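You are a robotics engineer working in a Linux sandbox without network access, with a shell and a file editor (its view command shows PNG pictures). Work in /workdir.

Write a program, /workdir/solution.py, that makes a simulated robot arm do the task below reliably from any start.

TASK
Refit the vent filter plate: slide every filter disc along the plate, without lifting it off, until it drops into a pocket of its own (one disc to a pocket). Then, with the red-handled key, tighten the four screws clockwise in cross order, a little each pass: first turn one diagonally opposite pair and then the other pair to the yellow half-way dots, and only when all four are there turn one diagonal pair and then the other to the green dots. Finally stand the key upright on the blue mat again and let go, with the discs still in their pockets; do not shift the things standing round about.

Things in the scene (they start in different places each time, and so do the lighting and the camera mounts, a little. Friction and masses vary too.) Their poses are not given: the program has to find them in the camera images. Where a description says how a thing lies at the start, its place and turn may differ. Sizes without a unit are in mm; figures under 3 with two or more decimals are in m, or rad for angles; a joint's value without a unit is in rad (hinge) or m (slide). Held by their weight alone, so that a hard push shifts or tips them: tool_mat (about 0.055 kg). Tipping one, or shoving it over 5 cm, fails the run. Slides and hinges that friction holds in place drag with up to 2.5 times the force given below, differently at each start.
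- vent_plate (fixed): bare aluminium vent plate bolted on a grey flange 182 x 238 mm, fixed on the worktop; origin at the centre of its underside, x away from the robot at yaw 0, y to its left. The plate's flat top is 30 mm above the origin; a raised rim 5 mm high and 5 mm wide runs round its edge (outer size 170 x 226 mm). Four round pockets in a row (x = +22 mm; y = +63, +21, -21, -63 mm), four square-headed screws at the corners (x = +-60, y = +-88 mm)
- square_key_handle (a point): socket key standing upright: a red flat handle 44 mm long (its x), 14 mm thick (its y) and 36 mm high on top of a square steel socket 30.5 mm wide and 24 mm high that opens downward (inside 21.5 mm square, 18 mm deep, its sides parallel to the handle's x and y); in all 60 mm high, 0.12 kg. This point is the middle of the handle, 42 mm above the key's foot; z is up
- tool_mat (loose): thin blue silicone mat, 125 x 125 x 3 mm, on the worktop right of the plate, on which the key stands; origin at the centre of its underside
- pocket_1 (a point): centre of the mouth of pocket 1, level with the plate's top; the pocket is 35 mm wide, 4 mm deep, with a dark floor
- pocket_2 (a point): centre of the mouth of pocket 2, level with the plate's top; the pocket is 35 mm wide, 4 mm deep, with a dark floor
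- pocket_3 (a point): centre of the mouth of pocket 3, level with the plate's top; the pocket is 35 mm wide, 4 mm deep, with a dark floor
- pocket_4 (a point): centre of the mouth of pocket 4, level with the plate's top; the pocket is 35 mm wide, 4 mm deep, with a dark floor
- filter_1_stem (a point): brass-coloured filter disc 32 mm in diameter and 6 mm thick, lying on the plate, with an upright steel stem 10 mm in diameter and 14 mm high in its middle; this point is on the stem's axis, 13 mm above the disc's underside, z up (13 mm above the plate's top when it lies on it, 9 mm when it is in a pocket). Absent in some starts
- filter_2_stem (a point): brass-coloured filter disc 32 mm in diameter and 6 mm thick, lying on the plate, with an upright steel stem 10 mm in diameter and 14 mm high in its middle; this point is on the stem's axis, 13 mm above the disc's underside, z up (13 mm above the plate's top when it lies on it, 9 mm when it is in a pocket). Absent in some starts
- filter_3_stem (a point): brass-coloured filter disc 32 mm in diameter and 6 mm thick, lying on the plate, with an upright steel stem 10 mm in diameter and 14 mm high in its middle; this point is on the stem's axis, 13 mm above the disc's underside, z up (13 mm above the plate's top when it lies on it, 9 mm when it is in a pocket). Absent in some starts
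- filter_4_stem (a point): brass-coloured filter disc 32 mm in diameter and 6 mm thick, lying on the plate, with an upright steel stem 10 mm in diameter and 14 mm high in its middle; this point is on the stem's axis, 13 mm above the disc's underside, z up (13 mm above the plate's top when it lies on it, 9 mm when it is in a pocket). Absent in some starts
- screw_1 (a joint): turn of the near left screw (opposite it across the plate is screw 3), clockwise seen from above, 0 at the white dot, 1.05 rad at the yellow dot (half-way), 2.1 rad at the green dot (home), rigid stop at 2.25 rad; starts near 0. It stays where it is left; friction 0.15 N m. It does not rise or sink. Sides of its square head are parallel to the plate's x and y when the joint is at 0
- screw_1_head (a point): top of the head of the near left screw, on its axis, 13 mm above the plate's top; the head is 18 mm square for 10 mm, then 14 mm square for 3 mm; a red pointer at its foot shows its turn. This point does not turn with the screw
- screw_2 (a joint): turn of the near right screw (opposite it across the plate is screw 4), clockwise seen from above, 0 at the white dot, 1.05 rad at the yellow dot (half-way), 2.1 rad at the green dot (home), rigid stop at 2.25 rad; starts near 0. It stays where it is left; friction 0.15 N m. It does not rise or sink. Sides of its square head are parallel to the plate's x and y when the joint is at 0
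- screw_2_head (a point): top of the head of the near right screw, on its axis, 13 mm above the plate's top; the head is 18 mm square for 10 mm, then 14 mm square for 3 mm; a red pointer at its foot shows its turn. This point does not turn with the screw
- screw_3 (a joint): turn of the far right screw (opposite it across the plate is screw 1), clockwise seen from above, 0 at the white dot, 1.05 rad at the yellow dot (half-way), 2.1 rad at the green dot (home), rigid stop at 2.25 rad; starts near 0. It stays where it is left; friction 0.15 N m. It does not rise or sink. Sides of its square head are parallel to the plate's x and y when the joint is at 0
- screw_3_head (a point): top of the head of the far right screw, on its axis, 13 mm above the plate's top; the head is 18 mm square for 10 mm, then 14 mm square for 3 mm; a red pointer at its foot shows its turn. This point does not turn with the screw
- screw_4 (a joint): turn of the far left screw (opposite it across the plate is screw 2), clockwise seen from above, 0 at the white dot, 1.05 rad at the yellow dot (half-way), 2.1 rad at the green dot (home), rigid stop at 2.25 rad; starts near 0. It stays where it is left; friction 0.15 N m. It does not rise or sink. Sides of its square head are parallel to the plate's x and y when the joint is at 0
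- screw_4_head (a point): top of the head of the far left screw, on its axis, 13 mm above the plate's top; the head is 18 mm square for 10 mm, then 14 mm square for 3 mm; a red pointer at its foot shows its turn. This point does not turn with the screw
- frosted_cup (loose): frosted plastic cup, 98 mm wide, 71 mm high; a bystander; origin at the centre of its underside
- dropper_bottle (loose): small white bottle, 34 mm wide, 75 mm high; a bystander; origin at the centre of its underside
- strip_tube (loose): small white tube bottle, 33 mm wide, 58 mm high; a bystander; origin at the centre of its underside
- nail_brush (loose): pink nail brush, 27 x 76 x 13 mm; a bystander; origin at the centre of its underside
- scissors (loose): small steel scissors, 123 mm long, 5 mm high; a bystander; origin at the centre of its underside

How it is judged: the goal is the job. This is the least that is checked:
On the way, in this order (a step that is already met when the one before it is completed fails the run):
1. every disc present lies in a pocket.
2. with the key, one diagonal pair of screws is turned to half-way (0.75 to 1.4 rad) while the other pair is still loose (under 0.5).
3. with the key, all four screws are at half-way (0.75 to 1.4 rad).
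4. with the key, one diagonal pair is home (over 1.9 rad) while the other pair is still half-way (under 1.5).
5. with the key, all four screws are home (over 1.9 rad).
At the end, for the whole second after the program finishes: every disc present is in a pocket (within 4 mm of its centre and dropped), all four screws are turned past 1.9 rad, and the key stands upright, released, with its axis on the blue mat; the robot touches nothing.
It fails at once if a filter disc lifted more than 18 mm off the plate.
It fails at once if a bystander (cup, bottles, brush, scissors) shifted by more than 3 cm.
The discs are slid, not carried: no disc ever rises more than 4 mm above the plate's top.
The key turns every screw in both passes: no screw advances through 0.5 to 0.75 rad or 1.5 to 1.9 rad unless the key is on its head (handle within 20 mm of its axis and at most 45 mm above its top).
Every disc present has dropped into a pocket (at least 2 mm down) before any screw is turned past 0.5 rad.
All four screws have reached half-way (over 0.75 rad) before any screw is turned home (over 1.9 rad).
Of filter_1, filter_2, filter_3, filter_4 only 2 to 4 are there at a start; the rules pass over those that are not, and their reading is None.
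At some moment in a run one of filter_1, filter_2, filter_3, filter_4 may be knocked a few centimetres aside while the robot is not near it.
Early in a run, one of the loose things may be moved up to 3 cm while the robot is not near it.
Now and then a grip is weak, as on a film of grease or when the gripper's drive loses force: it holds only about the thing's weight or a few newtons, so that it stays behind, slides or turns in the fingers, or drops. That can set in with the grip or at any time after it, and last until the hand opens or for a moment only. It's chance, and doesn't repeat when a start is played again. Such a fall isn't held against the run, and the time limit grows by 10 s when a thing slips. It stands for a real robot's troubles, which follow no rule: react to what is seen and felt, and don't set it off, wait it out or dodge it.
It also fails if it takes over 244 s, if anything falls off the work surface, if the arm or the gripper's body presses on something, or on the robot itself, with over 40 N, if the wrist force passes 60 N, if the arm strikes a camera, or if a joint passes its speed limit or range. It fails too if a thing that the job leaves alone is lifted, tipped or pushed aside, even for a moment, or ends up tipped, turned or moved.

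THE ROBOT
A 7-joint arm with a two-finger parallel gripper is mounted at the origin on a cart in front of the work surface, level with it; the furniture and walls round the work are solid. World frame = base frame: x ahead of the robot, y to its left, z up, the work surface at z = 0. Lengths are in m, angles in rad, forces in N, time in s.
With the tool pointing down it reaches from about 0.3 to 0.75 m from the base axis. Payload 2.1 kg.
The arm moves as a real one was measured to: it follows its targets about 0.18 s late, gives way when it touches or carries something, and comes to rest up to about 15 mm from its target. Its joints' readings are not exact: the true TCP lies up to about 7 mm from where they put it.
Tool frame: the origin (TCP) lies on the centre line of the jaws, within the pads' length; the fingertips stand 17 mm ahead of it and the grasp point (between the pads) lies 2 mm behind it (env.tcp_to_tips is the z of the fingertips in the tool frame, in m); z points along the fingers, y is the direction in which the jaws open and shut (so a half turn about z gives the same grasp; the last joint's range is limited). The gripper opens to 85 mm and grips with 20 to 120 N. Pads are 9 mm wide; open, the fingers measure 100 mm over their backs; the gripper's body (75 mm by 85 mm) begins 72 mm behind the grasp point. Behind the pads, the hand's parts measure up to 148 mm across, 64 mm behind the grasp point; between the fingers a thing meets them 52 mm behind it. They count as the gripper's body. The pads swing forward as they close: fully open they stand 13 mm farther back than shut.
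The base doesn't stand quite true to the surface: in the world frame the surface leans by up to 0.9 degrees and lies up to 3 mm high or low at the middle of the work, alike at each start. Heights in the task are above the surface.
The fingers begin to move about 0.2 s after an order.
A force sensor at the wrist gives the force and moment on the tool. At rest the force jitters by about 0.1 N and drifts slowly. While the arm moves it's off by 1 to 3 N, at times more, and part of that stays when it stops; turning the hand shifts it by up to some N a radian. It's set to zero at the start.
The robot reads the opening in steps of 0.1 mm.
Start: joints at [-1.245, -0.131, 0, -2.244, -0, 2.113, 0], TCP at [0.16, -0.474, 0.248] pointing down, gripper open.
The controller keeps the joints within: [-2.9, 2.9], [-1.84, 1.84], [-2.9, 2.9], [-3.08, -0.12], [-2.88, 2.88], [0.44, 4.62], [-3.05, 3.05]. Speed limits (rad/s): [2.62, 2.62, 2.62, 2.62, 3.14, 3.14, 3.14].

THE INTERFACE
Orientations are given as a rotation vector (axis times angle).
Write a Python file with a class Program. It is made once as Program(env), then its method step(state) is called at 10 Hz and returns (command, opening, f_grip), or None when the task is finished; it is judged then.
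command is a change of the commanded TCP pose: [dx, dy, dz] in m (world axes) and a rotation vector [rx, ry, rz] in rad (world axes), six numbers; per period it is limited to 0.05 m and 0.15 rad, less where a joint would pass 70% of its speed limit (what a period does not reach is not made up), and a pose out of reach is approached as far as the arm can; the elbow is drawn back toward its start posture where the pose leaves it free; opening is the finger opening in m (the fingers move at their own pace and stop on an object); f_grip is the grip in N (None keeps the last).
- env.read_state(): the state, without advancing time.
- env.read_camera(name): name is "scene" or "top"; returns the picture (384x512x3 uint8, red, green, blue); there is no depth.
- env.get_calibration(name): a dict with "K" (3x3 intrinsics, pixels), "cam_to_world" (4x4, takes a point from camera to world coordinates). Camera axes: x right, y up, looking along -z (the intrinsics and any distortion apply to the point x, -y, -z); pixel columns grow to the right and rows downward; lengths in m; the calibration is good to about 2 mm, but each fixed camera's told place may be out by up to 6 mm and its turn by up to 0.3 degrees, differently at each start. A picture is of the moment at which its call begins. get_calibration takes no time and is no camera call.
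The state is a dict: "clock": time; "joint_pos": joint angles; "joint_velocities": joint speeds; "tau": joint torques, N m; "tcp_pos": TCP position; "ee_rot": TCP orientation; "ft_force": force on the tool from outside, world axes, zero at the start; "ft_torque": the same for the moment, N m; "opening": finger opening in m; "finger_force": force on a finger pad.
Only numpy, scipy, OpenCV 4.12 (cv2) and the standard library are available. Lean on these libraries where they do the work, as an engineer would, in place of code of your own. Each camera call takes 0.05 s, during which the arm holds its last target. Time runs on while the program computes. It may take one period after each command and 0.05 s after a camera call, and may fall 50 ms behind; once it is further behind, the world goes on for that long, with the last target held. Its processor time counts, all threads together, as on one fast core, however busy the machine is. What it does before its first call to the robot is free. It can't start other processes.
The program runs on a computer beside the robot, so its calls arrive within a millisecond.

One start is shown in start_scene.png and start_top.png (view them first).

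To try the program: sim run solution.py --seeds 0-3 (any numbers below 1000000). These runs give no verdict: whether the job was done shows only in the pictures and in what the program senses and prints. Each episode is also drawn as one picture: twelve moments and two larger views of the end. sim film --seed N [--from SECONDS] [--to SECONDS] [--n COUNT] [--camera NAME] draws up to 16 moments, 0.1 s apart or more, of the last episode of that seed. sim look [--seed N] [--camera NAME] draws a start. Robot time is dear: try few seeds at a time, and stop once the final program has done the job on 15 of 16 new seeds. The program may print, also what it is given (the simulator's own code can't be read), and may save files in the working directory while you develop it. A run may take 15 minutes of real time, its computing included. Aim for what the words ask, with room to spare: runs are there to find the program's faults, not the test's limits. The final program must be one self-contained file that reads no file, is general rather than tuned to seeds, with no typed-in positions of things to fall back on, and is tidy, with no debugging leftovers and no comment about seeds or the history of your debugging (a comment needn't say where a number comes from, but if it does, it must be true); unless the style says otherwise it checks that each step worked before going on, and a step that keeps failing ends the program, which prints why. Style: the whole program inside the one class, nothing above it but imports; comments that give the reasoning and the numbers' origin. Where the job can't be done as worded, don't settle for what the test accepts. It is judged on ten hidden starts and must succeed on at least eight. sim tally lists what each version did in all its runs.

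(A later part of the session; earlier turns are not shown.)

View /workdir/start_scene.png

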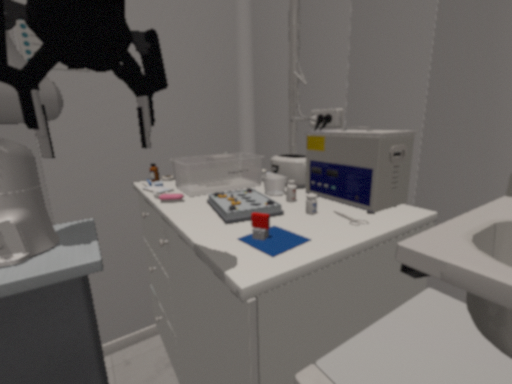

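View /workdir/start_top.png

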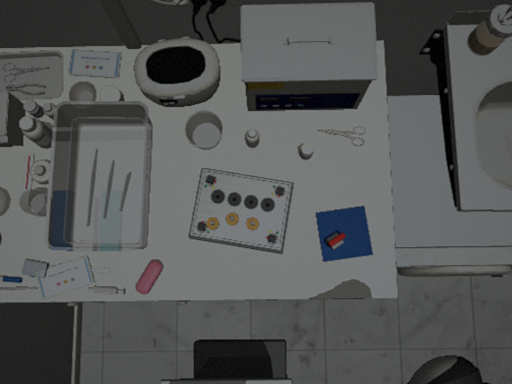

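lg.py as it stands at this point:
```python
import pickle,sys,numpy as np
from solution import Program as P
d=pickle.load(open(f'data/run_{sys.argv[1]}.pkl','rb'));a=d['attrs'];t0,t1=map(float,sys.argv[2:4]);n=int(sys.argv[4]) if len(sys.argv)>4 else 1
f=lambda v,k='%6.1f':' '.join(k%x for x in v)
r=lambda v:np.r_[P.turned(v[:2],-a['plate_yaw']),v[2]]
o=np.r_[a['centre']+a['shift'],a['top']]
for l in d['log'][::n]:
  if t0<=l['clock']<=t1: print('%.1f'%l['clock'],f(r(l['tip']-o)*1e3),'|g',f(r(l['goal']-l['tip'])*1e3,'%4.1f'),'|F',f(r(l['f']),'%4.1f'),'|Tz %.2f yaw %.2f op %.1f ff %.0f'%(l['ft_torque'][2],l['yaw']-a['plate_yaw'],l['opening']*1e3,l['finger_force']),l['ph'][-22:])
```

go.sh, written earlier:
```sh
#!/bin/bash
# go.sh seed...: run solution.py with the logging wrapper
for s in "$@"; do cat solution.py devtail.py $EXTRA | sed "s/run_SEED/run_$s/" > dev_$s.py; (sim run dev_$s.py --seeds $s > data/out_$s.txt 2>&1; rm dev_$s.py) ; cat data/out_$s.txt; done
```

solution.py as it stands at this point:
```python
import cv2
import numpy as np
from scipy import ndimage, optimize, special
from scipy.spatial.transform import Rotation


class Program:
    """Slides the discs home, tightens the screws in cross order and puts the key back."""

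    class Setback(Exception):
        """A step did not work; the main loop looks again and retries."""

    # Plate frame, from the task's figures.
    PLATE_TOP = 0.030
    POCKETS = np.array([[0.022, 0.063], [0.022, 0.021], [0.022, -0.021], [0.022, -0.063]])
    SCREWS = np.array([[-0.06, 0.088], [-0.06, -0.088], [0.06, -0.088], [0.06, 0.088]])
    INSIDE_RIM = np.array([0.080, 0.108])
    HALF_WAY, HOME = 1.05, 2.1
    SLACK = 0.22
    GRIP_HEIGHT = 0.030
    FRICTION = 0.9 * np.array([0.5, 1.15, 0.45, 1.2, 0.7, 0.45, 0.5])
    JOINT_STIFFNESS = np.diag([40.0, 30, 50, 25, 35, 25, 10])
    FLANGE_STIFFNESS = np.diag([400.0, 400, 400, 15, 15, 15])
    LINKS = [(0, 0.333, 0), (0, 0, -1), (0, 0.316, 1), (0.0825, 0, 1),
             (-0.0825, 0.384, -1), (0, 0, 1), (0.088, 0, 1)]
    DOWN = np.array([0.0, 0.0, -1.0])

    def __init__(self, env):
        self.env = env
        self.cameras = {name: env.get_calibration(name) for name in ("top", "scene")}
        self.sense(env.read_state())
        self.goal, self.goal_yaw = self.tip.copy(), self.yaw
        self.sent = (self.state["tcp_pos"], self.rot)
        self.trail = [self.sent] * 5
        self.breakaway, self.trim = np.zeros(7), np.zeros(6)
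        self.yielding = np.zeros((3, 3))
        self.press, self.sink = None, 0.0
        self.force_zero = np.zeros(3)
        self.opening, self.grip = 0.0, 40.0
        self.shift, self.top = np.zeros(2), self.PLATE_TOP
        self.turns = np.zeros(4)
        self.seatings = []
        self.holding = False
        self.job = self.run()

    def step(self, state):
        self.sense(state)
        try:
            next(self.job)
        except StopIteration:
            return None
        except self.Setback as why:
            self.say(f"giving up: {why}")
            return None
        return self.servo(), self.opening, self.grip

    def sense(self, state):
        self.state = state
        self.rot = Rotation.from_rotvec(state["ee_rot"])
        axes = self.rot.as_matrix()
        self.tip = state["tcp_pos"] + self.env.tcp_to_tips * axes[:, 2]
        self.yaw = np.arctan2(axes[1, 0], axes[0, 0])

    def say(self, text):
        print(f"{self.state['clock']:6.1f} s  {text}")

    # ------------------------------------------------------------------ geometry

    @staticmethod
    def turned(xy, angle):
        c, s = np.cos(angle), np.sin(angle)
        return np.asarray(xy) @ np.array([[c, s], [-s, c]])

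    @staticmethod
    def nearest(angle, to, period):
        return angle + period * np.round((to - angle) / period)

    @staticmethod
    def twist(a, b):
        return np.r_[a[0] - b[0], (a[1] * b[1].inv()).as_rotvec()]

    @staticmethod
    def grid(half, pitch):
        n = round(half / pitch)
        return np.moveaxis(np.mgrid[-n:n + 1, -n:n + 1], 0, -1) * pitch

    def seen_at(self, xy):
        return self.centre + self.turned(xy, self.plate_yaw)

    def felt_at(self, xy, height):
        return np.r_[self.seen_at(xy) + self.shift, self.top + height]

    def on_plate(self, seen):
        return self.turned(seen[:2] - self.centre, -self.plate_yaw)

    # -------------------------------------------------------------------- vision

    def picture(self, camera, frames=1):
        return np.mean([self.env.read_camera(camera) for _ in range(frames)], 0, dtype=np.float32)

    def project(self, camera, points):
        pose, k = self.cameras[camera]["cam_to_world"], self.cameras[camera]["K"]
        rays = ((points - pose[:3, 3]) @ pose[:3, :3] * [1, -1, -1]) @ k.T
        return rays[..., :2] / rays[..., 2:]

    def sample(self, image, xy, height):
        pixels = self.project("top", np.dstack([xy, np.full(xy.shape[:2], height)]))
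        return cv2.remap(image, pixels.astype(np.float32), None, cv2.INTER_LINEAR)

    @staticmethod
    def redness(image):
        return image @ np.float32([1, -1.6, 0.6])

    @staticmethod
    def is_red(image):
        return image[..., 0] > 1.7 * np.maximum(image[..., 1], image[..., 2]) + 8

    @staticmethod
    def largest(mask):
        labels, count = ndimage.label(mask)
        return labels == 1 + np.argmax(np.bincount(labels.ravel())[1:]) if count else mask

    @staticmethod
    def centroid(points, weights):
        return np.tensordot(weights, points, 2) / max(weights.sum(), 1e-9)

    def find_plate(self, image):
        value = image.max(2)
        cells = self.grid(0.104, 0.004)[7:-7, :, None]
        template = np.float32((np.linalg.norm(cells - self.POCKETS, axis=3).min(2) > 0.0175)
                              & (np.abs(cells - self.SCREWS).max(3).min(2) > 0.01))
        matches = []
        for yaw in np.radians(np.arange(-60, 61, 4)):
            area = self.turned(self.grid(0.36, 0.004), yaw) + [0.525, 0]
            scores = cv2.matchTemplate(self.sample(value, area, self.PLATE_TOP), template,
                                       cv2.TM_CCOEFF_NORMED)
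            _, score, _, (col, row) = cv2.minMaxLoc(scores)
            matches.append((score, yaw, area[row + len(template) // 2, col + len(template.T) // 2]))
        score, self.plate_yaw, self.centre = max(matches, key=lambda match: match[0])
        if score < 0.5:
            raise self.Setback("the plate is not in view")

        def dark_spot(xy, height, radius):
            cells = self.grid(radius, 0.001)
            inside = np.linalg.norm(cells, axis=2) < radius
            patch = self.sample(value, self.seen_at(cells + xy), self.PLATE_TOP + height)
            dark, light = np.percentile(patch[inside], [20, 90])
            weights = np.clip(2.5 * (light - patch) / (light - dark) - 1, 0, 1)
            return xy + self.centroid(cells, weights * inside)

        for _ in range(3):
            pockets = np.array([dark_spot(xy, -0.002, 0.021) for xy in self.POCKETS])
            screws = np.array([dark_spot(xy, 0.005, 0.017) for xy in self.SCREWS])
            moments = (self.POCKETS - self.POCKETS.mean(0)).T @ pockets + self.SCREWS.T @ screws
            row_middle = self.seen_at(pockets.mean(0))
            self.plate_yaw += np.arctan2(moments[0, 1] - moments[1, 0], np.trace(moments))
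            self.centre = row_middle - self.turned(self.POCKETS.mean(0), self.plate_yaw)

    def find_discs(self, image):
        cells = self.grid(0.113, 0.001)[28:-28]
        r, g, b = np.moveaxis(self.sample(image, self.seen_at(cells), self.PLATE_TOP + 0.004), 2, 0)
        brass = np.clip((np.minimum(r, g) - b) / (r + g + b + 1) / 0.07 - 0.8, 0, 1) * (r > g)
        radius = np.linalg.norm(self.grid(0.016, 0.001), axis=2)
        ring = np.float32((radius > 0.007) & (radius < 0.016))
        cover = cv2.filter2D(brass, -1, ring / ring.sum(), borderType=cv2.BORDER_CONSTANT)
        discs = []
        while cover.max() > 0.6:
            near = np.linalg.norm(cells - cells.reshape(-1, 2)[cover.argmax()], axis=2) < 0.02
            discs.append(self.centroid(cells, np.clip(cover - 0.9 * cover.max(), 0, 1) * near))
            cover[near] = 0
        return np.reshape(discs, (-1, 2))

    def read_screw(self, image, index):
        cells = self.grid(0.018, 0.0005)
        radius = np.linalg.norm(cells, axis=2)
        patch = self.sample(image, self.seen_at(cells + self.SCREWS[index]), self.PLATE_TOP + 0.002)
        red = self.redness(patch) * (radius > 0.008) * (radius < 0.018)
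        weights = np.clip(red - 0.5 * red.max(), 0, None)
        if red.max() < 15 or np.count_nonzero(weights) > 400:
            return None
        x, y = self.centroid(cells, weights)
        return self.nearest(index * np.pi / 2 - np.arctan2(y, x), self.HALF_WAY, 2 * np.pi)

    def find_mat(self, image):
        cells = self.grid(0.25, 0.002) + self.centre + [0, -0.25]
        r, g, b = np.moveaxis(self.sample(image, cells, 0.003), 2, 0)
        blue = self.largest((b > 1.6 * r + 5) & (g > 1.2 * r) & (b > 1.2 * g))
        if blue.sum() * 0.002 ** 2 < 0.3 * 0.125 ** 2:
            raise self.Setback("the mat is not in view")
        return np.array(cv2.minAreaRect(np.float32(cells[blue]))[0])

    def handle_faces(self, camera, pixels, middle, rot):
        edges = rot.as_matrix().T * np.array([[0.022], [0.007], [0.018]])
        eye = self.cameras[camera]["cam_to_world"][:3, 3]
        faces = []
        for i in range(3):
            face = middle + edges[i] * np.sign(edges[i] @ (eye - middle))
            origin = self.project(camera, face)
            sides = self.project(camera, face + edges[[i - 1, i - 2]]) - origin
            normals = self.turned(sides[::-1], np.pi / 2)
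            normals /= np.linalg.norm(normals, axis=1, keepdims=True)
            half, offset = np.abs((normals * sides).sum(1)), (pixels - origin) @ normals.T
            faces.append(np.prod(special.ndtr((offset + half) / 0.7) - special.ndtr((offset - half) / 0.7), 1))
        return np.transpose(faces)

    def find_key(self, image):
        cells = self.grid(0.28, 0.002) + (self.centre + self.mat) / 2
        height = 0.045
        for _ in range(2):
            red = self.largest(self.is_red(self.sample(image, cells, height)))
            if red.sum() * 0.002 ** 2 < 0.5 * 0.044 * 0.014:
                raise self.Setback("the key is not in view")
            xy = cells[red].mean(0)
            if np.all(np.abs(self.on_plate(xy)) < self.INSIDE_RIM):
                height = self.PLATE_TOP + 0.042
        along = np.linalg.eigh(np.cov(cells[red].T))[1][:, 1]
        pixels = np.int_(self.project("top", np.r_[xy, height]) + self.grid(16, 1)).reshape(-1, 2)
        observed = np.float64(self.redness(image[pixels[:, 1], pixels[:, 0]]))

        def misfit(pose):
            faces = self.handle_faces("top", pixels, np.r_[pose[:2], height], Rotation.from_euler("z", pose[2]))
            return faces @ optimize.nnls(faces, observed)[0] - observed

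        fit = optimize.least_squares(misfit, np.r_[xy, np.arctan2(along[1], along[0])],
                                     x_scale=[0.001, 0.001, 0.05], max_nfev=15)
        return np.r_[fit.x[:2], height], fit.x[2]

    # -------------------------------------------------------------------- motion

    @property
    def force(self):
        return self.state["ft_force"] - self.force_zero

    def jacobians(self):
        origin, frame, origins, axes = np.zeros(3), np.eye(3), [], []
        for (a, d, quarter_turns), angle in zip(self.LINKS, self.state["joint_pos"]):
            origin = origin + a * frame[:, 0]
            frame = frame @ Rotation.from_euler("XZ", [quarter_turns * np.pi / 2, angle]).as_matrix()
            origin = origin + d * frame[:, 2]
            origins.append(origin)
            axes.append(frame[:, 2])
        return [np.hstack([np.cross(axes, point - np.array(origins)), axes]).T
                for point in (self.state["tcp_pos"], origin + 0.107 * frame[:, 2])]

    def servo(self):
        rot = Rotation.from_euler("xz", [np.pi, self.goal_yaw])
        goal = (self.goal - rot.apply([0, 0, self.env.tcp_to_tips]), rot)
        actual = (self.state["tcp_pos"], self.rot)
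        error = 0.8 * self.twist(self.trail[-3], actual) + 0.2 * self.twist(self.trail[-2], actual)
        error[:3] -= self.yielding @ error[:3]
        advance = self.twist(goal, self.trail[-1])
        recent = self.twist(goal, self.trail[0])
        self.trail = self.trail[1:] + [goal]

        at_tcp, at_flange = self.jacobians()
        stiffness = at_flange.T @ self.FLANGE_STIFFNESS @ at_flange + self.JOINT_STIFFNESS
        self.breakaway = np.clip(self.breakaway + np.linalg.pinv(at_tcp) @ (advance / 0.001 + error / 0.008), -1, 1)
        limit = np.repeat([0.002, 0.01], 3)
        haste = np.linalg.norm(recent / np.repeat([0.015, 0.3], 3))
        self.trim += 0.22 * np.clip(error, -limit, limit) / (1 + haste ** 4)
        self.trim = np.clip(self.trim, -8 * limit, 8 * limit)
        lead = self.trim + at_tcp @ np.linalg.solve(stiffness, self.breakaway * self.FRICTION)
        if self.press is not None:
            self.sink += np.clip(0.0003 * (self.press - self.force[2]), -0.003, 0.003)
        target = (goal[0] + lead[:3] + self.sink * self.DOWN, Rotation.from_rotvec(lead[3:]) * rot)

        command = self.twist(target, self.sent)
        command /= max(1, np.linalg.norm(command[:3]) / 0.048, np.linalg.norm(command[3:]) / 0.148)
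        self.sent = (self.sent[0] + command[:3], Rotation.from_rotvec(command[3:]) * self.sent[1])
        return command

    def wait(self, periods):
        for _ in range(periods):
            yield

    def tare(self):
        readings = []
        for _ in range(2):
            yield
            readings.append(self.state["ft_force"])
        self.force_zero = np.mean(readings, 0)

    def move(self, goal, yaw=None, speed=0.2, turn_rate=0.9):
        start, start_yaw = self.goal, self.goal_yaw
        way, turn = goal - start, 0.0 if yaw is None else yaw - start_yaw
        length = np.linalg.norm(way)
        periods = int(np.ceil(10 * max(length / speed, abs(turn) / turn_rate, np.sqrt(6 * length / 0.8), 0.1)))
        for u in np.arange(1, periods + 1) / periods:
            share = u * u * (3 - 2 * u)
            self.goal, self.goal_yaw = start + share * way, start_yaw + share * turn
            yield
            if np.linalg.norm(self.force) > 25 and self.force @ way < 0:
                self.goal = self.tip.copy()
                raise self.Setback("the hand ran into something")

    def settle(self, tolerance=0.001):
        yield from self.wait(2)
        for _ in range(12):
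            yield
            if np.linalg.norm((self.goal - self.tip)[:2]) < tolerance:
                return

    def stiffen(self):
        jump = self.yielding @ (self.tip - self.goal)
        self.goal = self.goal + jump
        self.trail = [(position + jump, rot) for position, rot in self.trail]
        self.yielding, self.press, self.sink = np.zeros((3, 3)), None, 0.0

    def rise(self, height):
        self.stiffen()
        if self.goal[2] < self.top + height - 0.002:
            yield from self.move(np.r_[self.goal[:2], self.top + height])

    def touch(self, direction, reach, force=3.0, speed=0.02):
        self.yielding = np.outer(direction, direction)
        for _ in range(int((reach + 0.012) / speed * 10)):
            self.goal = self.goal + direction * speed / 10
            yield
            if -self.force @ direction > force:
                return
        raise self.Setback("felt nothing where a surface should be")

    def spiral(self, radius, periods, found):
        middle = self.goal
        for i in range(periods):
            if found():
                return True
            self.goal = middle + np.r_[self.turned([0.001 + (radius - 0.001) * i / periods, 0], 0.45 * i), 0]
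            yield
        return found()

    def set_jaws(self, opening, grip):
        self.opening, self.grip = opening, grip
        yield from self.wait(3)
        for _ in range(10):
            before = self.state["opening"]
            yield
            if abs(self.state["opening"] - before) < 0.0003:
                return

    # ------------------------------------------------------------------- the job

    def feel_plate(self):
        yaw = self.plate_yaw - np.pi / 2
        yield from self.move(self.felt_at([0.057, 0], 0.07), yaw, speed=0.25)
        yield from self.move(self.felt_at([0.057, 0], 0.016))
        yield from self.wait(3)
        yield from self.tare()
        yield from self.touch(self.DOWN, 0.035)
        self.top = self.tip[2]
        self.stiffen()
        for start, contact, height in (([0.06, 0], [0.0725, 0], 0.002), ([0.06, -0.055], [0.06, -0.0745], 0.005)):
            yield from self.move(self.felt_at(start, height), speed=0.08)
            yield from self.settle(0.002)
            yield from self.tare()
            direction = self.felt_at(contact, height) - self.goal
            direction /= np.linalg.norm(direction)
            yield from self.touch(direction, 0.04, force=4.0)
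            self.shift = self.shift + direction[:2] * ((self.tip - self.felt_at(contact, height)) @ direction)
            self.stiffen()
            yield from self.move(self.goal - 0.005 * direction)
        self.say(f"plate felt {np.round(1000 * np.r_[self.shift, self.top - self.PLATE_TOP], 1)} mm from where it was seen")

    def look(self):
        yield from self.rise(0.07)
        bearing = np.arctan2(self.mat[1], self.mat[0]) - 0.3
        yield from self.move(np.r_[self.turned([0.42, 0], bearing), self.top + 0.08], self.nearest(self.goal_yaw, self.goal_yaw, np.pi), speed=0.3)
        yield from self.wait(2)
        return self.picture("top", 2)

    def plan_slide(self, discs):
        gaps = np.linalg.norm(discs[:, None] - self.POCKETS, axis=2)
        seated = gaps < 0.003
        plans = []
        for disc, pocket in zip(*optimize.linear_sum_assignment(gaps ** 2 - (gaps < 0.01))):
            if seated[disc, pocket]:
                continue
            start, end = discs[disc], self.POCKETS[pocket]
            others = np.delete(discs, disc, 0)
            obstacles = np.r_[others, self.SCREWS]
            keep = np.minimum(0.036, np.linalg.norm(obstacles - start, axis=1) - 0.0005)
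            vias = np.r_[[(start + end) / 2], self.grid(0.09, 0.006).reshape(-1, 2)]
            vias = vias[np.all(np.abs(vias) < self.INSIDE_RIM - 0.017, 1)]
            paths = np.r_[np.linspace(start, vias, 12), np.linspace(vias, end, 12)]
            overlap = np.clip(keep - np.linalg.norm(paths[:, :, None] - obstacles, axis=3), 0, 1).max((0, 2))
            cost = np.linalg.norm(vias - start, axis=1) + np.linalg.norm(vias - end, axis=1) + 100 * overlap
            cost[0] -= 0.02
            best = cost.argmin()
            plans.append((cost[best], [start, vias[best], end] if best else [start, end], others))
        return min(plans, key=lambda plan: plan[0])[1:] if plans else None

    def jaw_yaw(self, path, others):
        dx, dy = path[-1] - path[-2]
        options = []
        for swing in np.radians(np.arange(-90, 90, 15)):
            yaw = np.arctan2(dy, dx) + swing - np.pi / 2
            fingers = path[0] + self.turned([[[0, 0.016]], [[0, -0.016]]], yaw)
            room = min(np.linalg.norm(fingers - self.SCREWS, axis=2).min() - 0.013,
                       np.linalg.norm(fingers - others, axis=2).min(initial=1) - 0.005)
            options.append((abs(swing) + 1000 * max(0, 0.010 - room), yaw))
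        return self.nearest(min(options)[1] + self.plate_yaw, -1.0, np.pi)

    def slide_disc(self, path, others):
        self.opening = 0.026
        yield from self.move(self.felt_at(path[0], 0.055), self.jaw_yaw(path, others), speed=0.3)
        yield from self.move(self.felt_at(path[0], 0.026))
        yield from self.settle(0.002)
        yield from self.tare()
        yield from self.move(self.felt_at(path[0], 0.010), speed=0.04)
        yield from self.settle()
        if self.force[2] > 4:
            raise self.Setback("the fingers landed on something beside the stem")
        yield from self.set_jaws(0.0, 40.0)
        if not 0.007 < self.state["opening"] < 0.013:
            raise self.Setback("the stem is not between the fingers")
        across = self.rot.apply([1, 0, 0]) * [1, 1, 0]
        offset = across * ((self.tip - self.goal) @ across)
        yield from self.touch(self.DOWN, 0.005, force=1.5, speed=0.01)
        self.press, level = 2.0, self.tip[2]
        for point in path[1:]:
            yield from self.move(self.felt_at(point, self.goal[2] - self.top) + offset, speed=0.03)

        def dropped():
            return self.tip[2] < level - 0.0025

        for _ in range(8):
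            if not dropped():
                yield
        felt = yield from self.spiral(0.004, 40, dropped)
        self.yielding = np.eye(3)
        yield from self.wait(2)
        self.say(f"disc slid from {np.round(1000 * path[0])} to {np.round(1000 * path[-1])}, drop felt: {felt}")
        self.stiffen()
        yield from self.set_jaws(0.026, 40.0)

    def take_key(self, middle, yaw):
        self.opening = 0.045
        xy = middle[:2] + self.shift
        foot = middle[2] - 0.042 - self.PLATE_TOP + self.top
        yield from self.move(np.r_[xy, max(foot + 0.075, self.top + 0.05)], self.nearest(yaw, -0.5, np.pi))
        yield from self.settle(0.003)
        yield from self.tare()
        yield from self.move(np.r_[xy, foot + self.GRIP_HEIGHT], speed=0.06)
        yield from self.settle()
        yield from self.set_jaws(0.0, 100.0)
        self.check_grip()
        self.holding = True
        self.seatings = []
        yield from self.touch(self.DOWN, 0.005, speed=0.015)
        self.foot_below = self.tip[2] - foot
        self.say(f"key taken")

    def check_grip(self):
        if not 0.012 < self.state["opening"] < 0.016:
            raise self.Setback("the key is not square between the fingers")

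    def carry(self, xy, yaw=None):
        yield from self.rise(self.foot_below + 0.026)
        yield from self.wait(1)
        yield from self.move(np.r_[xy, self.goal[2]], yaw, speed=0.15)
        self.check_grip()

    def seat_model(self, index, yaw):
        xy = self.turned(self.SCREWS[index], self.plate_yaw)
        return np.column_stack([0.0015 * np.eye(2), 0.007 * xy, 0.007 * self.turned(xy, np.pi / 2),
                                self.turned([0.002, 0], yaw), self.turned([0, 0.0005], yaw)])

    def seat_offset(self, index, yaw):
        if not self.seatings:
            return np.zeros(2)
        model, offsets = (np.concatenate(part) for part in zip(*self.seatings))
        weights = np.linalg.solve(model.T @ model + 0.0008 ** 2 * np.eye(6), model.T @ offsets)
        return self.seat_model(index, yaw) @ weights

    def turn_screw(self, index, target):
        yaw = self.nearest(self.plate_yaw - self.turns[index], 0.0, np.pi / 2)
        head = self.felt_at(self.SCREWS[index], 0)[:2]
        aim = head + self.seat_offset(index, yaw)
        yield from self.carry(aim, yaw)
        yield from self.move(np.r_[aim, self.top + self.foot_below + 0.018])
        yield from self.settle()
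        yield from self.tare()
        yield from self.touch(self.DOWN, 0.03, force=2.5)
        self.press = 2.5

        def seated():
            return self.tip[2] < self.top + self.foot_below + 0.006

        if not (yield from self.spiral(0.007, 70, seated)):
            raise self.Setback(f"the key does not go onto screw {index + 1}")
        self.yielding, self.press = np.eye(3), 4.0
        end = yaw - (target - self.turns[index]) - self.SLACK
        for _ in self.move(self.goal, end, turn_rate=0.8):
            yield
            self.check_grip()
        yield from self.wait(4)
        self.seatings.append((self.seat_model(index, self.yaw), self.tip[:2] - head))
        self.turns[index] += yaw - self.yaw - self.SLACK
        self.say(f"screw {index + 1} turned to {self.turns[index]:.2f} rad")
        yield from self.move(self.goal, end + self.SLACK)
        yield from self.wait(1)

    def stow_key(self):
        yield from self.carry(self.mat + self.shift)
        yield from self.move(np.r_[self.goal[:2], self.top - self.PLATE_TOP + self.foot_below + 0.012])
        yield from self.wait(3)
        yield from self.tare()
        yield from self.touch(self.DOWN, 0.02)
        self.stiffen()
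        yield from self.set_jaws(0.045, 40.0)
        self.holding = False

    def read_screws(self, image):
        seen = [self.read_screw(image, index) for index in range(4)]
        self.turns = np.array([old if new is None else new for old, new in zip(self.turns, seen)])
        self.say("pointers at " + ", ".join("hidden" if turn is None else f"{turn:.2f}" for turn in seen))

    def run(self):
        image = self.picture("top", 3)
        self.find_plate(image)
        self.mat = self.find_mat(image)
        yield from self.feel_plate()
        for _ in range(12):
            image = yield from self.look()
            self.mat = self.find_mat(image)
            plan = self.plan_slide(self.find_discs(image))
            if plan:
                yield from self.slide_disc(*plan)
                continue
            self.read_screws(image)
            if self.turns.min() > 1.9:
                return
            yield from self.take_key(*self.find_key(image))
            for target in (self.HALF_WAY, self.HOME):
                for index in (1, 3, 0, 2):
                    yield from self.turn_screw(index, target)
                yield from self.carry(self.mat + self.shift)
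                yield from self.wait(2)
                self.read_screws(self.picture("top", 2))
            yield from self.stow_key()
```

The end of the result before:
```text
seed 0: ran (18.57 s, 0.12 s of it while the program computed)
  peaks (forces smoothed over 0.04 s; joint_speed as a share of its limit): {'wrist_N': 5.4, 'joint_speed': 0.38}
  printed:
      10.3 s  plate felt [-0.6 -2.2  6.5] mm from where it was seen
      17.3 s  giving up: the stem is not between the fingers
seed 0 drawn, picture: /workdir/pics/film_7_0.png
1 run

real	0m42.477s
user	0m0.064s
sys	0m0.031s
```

```bash
cd /workdir; python3 lg.py 0 2.5 19 2; sim film --seed 0 --from 16 --to 18.5 --n 4
```

View /workdir/pics/film_7_0.png

```text
2.7   38.4   -8.6   69.3 |g 18.7 10.9 -5.8 |F  1.2  0.5 -0.4 |Tz -0.00 yaw -1.54 op 0.0 ff 0 feel_plate/move
2.9   51.1    5.0   63.0 |g  5.9 -2.7 -10.2 |F  1.4 -0.1 -0.0 |Tz -0.00 yaw -1.56 op 0.0 ff 0 feel_plate/move
3.1   54.4    4.9   56.6 |g  2.7 -2.5 -25.9 |F  1.1  0.3  0.3 |Tz -0.00 yaw -1.57 op 0.0 ff 0 feel_plate/move
3.3   55.7    3.1   40.6 |g  1.4 -0.8 -28.2 |F  1.3 -0.3  0.8 |Tz 0.00 yaw -1.57 op 0.0 ff 0 feel_plate/move
3.5   55.6    3.1   17.7 |g  1.4 -0.8 -8.2 |F  0.7 -0.1 -0.4 |Tz 0.00 yaw -1.57 op 0.0 ff 0 feel_plate/wait
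3.7   55.7    2.7    5.5 |g  1.4 -0.4  4.0 |F  0.9 -0.3 -1.0 |Tz 0.00 yaw -1.57 op 0.0 ff 0 feel_plate/wait
3.9   56.5    2.1    5.5 |g  0.6  0.2  4.0 |F  0.9 -0.2 -0.5 |Tz -0.01 yaw -1.57 op 0.0 ff 0 feel_plate/tare
4.1   57.7    2.5    8.5 |g -0.7 -0.2 -3.0 |F  0.0  0.2  1.2 |Tz 0.01 yaw -1.57 op 0.0 ff 0 feel_plate/touch
4.3   57.7    1.1    7.5 |g -0.6  1.2 -6.0 |F  0.6 -0.3  0.5 |Tz -0.00 yaw -1.57 op 0.0 ff 0 feel_plate/touch
4.5   57.8   -0.6    3.9 |g -0.7  2.9 -6.5 |F  0.2  0.2  0.0 |Tz 0.00 yaw -1.57 op 0.0 ff 0 feel_plate/touch
4.7   57.6    0.6    0.0 |g -0.5  1.7 -6.5 |F -2.2 -0.7  2.9 |Tz 0.00 yaw -1.57 op -0.0 ff 1 feel_plate/touch
4.9   57.6    0.8   -0.1 |g  2.5  1.6  2.1 |F -0.4 -2.0  5.6 |Tz 0.00 yaw -1.57 op -0.0 ff 3 feel_plate/move
5.1   58.3    2.8    1.4 |g  1.8 -0.5  0.6 |F  0.4 -0.4 -0.1 |Tz -0.00 yaw -1.57 op 0.0 ff 0 feel_plate/settle/wait
5.3   59.7    4.2    2.4 |g  0.4 -1.8 -0.4 |F  0.4 -0.4  0.5 |Tz -0.01 yaw -1.57 op 0.0 ff 0 feel_plate/tare
5.5   60.0    3.6    2.2 |g  2.1 -1.3 -0.2 |F -0.1 -0.1 -0.0 |Tz -0.00 yaw -1.57 op 0.0 ff 0 feel_plate/touch
5.7   60.5    2.2    2.6 |g  5.5  0.1 -0.6 |F  0.3 -0.1  0.2 |Tz -0.01 yaw -1.57 op 0.0 ff 0 feel_plate/touch
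5.9   63.0    3.2    3.7 |g  7.0 -0.9 -1.7 |F  0.3 -0.2  0.2 |Tz 0.00 yaw -1.57 op 0.0 ff 0 feel_plate/touch
6.1   67.1    1.7    3.6 |g  7.0  0.6 -1.6 |F -0.0  0.3  0.2 |Tz -0.01 yaw -1.57 op 0.0 ff 0 feel_plate/touch
6.3   71.2    0.5    2.5 |g  6.9  1.9 -0.5 |F -0.2 -0.5 -0.2 |Tz 0.00 yaw -1.57 op 0.0 ff 0 feel_plate/touch
6.5   72.3    0.8    2.1 |g  9.8  1.5 -0.1 |F -2.2 -0.8  0.8 |Tz 0.01 yaw -1.57 op -0.0 ff 1 feel_plate/touch
6.7   72.4    0.7    2.2 |g 13.6  1.6 -0.2 |F -3.6 -0.9  1.7 |Tz 0.01 yaw -1.57 op -0.0 ff 2 feel_plate/touch
6.9   72.5    0.8    2.2 |g -5.0  1.5 -0.2 |F -4.7 -1.8  2.2 |Tz 0.03 yaw -1.57 op -0.0 ff 2 feel_plate/move
7.1   71.2    4.0    0.7 |g -5.2 -12.6  1.9 |F -0.2 -0.1  0.2 |Tz 0.00 yaw -1.58 op 0.0 ff 0 feel_plate/move
7.3   68.1    1.0    0.7 |g -5.1 -32.0  3.1 |F -0.3  1.0 -0.1 |Tz -0.00 yaw -1.57 op 0.0 ff 0 feel_plate/move
7.5   64.9  -17.5    1.8 |g -4.4 -32.2  3.0 |F -0.4  0.9 -0.1 |Tz -0.00 yaw -1.57 op 0.0 ff 0 feel_plate/move
7.7   62.1  -41.5    3.4 |g -2.1 -11.1  1.6 |F -0.4 -0.5 -0.5 |Tz 0.01 yaw -1.57 op 0.0 ff 0 feel_plate/settle/wait
7.9   60.7  -52.2    4.6 |g -0.7 -0.4  0.4 |F  0.3 -0.5  0.4 |Tz 0.01 yaw -1.57 op 0.0 ff 0 feel_plate/settle
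8.1   60.8  -52.2    4.8 |g -0.8 -0.4  0.2 |F  0.2  0.0  0.0 |Tz 0.01 yaw -1.57 op 0.0 ff 0 feel_plate/tare
8.3   60.7  -52.2    4.8 |g -0.7 -4.5  0.2 |F  0.0  0.1  0.1 |Tz -0.00 yaw -1.57 op 0.0 ff 0 feel_plate/touch
8.5   59.9  -53.2    4.5 |g  0.1 -7.5  0.5 |F -0.3 -0.1  0.1 |Tz 0.00 yaw -1.57 op 0.0 ff 0 feel_plate/touch
8.7   59.3  -56.2    4.2 |g  0.7 -8.5  0.8 |F -0.1 -0.4 -0.3 |Tz 0.00 yaw -1.57 op 0.0 ff 0 feel_plate/touch
8.9   59.0  -59.6    4.1 |g  1.0 -9.1  0.9 |F -0.3  0.0 -0.3 |Tz 0.00 yaw -1.57 op 0.0 ff 0 feel_plate/touch
9.1   59.0  -63.7    4.0 |g  1.0 -9.0  1.0 |F -0.4 -0.6  0.0 |Tz -0.01 yaw -1.57 op 0.0 ff 0 feel_plate/touch
9.3   59.1  -67.8    4.2 |g  0.9 -8.9  0.8 |F  0.1 -0.0  0.2 |Tz 0.00 yaw -1.57 op 0.0 ff 0 feel_plate/touch
9.5   59.5  -71.7    4.5 |g  0.5 -8.9  0.5 |F  0.0 -0.4 -0.0 |Tz 0.01 yaw -1.57 op 0.0 ff 0 feel_plate/touch
9.7   59.6  -74.0    4.7 |g  0.4 -10.6  0.3 |F -0.2  0.3 -0.1 |Tz -0.00 yaw -1.57 op 0.0 ff 0 feel_plate/touch
9.9   59.6  -74.3    4.7 |g  0.4 -14.4  0.3 |F -0.0  2.4 -0.6 |Tz -0.01 yaw -1.57 op 0.0 ff 1 feel_plate/touch
10.1   59.6  -74.5    4.7 |g  0.4  2.5  0.3 |F -0.1  4.0 -0.5 |Tz -0.04 yaw -1.57 op 0.0 ff 2 feel_plate/move
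10.3   59.7  -72.6    4.8 |g  0.3  3.1  3.8 |F -0.4 -1.0 -0.3 |Tz -0.01 yaw -1.57 op 0.0 ff 0 look/rise/move
10.5   60.2  -64.5    6.5 |g -0.2 -5.0 24.1 |F  0.1  0.8 -0.7 |Tz 0.01 yaw -1.57 op 0.0 ff 0 look/rise/move
10.7   60.9  -63.9   19.7 |g -0.9 -5.6 37.4 |F  0.7 -0.5  0.2 |Tz 0.00 yaw -1.57 op 0.0 ff 0 look/rise/move
10.9   62.2  -65.6   47.4 |g -2.2 -3.9 22.6 |F -0.7 -1.2 -0.0 |Tz -0.01 yaw -1.57 op 0.0 ff 0 look/rise/move
11.1   61.9  -65.7   71.1 |g -11.7 -12.7 -0.8 |F -0.0 -0.1  0.2 |Tz 0.00 yaw -1.57 op 0.0 ff 0 look/move
11.3   58.1  -68.6   74.8 |g -34.4 -33.7 -3.5 |F -0.0  0.5  0.6 |Tz 0.00 yaw -1.57 op 0.0 ff 0 look/move
11.5   40.5  -87.9   70.2 |g -55.0 -49.0  2.4 |F  0.5  0.2 -1.6 |Tz -0.00 yaw -1.57 op 0.0 ff 0 look/move
11.7    9.9 -123.4   70.3 |g -69.8 -54.4  3.9 |F  0.7 -0.5  0.5 |Tz 0.00 yaw -1.58 op 0.0 ff 0 look/move
11.9  -32.4 -166.2   73.1 |g -75.2 -54.7  2.7 |F -1.0 -0.6 -0.0 |Tz -0.00 yaw -1.58 op 0.0 ff 0 look/move
12.1  -81.4 -210.3   75.6 |g -71.6 -51.6  1.8 |F  0.4 -0.1 -0.4 |Tz -0.01 yaw -1.58 op 0.0 ff 0 look/move
12.3 -130.2 -252.4   77.5 |g -61.0 -44.1  1.3 |F -0.7  0.4 -0.4 |Tz 0.01 yaw -1.59 op 0.0 ff 0 look/move
12.5 -174.4 -288.9   79.1 |g -43.2 -31.4  0.5 |F -1.5  0.7  0.4 |Tz -0.01 yaw -1.59 op 0.0 ff 0 look/move
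12.7 -207.3 -314.3   80.6 |g -20.2 -14.9 -0.6 |F -1.3 -1.2 -0.4 |Tz -0.00 yaw -1.59 op 0.0 ff 0 look/move
12.9 -224.1 -326.0   81.4 |g -3.4 -3.2 -1.4 |F -0.8 -0.8  0.1 |Tz 0.00 yaw -1.58 op 0.0 ff 0 look/wait
13.2 -226.9 -326.5   81.1 |g  6.1  9.2 -2.0 |F -0.3 -0.4  0.2 |Tz 0.00 yaw -1.58 op 0.0 ff 0 slide_disc/move
13.4 -222.2 -319.3   80.7 |g 19.5 34.2 -3.8 |F -0.4 -0.5 -0.3 |Tz 0.00 yaw -1.57 op 13.4 ff 0 slide_disc/move
13.6 -208.8 -296.5   79.2 |g 32.4 57.9 -5.6 |F -1.1 -0.8 -0.3 |Tz -0.00 yaw -1.56 op 25.9 ff 0 slide_disc/move
13.8 -185.7 -254.3   77.9 |g 40.2 70.9 -8.3 |F -0.6 -1.2  1.8 |Tz -0.00 yaw -1.56 op 25.9 ff 0 slide_disc/move
14.0 -159.8 -201.0   72.9 |g 46.9 75.6 -7.5 |F -1.7 -0.5  1.3 |Tz -0.01 yaw -1.55 op 25.9 ff 0 slide_disc/move
14.2 -127.3 -145.6   71.0 |g 45.5 75.4 -9.6 |F -0.5  0.5  1.1 |Tz -0.00 yaw -1.55 op 25.9 ff 0 slide_disc/move
14.4  -95.6  -87.3   67.8 |g 40.0 63.6 -9.6 |F -0.4 -0.1 -0.0 |Tz -0.00 yaw -1.55 op 25.9 ff 0 slide_disc/move
14.6  -69.5  -34.9   63.7 |g 32.0 43.3 -7.8 |F  0.4 -0.3  0.4 |Tz -0.01 yaw -1.55 op 25.9 ff 0 slide_disc/move
14.8  -48.7    3.1   60.0 |g 17.9 17.3 -5.0 |F  0.1  1.1  1.2 |Tz -0.01 yaw -1.55 op 25.9 ff 0 slide_disc/move
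15.0  -36.1   23.8   56.6 |g  5.3 -3.4 -11.8 |F -0.2  0.6  0.5 |Tz -0.01 yaw -1.55 op 25.9 ff 0 slide_disc/move
15.2  -33.3   25.9   50.6 |g  2.5 -5.4 -21.6 |F -0.8  0.3  0.5 |Tz -0.01 yaw -1.56 op 25.9 ff 0 slide_disc/move
15.4  -31.9   23.1   37.2 |g  1.1 -2.7 -11.2 |F  0.3 -0.6 -0.2 |Tz -0.00 yaw -1.56 op 25.9 ff 0 slide_disc/settle/wait
15.6  -32.0   23.1   25.4 |g  1.2 -2.7  0.6 |F  0.3 -0.4 -0.5 |Tz -0.00 yaw -1.56 op 25.9 ff 0 slide_disc/settle
15.8  -31.6   22.8   24.0 |g  0.8 -2.4  2.0 |F  0.3  0.1  0.1 |Tz -0.00 yaw -1.56 op 25.9 ff 0 slide_disc/settle
16.0  -31.0   21.6   24.1 |g  0.2 -1.2  1.9 |F -0.1  0.3 -0.3 |Tz 0.01 yaw -1.56 op 25.9 ff 0 slide_disc/tare
16.2  -29.6   20.0   26.4 |g -1.2  0.5 -8.4 |F -0.2 -0.3  0.5 |Tz 0.00 yaw -1.56 op 25.9 ff 0 slide_disc/move
16.4  -29.7   18.9   24.6 |g -1.1  1.6 -14.6 |F -0.2 -0.9  0.6 |Tz -0.00 yaw -1.56 op 25.9 ff 0 slide_disc/move
16.6  -30.7   19.9   16.1 |g -0.0  0.5 -6.1 |F -0.3 -0.1  0.1 |Tz 0.00 yaw -1.56 op 25.9 ff 0 slide_disc/settle/wait
16.8  -31.4   20.6   10.6 |g  0.6 -0.2 -0.6 |F -0.4 -0.2 -0.1 |Tz -0.00 yaw -1.56 op 25.9 ff 0 ide_disc/set_jaws/wait
17.0  -31.4   21.0   10.4 |g  0.6 -0.5 -0.4 |F -0.1 -0.5  0.1 |Tz 0.00 yaw -1.56 op 25.9 ff 0 ide_disc/set_jaws/wait
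17.2  -30.8   20.4   10.6 |g -0.0  0.0 -0.6 |F -0.2 -0.1  1.0 |Tz -0.00 yaw -1.56 op 6.4 ff 41 slide_disc/set_jaws
picture: /workdir/pics/part_0_0.png
```

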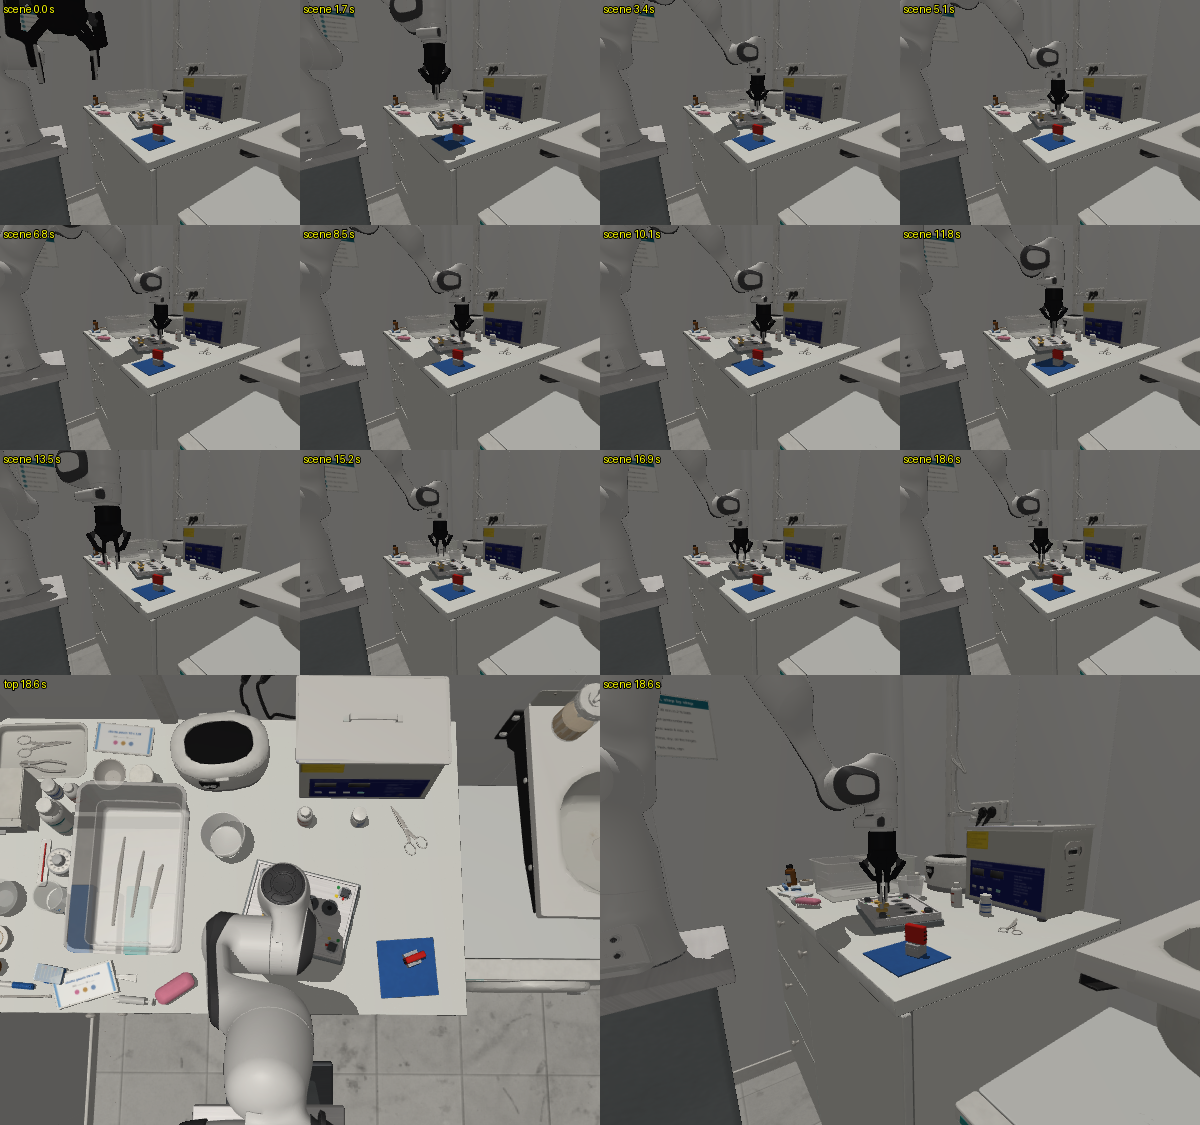

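```bash
cd /workdir; sed -i 's/0.007 < self.state\["opening"\] < 0.013/0.003 < self.state["opening"] < 0.013/; s/0.012 < self.state\["opening"\] < 0.016/0.005 < self.state["opening"] < 0.016/; s/6 \* length \/ 0.8/6 * length \/ 0.5/; s/\[0.057, 0\], 0.016/[0.057, 0], 0.02/' solution.py
cat > ex1.py <<'E'
_Q=Program
class Program(_Q):
    first=True
    def feel_plate(s):
        yield from super().feel_plate()
        for a,d,h in(([.06,.06],[0,1],.005),([-.066,0],[-1,0],.002)):
            yield from s.rise(.03)
            yield from s.move(s.felt_at(a,.03)); yield from s.settle()
            yield from s.move(s.felt_at(a,.008),speed=.04); yield from s.settle(); yield from s.tare()
            yield from s.touch(s.DOWN,.02); z=s.tip[2]-s.top; s.stiffen()
            yield from s.move(s.felt_at(a,h+z)); yield from s.settle(); yield from s.tare()
            dd=np.r_[s.turned(d,s.plate_yaw),0]
            yield from s.touch(dd,.03,4.); print('touch',s.on_plate(s.tip[:2]-s.shift)*1e3,z*1e3); s.stiffen()
            yield from s.move(s.goal-.004*dd)
    def set_jaws(s,o,g):
        if s.first:
            s.first=False
            for f in(20,40,80):
                yield from super().set_jaws(o,f); print(f,s.state['opening'],s.state['finger_force'])
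        yield from super().set_jaws(o,g)
E
time EXTRA=ex1.py ./go.sh 0
```

```text
seed 0: ran (117.85 s)
  peaks (forces smoothed over 0.04 s; joint_speed as a share of its limit): {'wrist_N': 8.58, 'joint_speed': 0.36}
  printed:
      11.1 s  plate felt [-0.7 -2.1  6.4] mm from where it was seen
    touch [59.94248287 73.33849828] 0.6338405135980427
    touch [-73.38229242   0.24904492] -2.105444048992128
    20 0.007897 21.81563090533018
    40 0.006258 44.38224300742149
    80 0.0035759999999999998 81.11818581819534
      36.1 s  disc slid from [-31.  20.] to [22. 21.], drop felt: True
      47.1 s  disc slid from [-31.  59.] to [22. 63.], drop felt: True
      59.0 s  disc slid from [-47. -30.] to [ 22. -21.], drop felt: True
      62.8 s  pointers at 0.06, 0.11, 0.08, 0.08
      67.2 s  key taken
      73.5 s  screw 2 turned to 1.03 rad
      83.0 s  screw 4 turned to 1.04 rad
      89.5 s  screw 1 turned to 1.03 rad
      96.2 s  screw 3 turned to 1.03 rad
      99.0 s  pointers at 0.99, 0.96, 0.91, 1.00
     105.2 s  screw 2 turned to 2.07 rad
     116.5 s  giving up: the key does not go onto screw 4
seed 0 drawn, picture: /workdir/pics/film_8_0.png
1 run

real	4m27.070s
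user	0m0.062s
sys	0m0.015s
```

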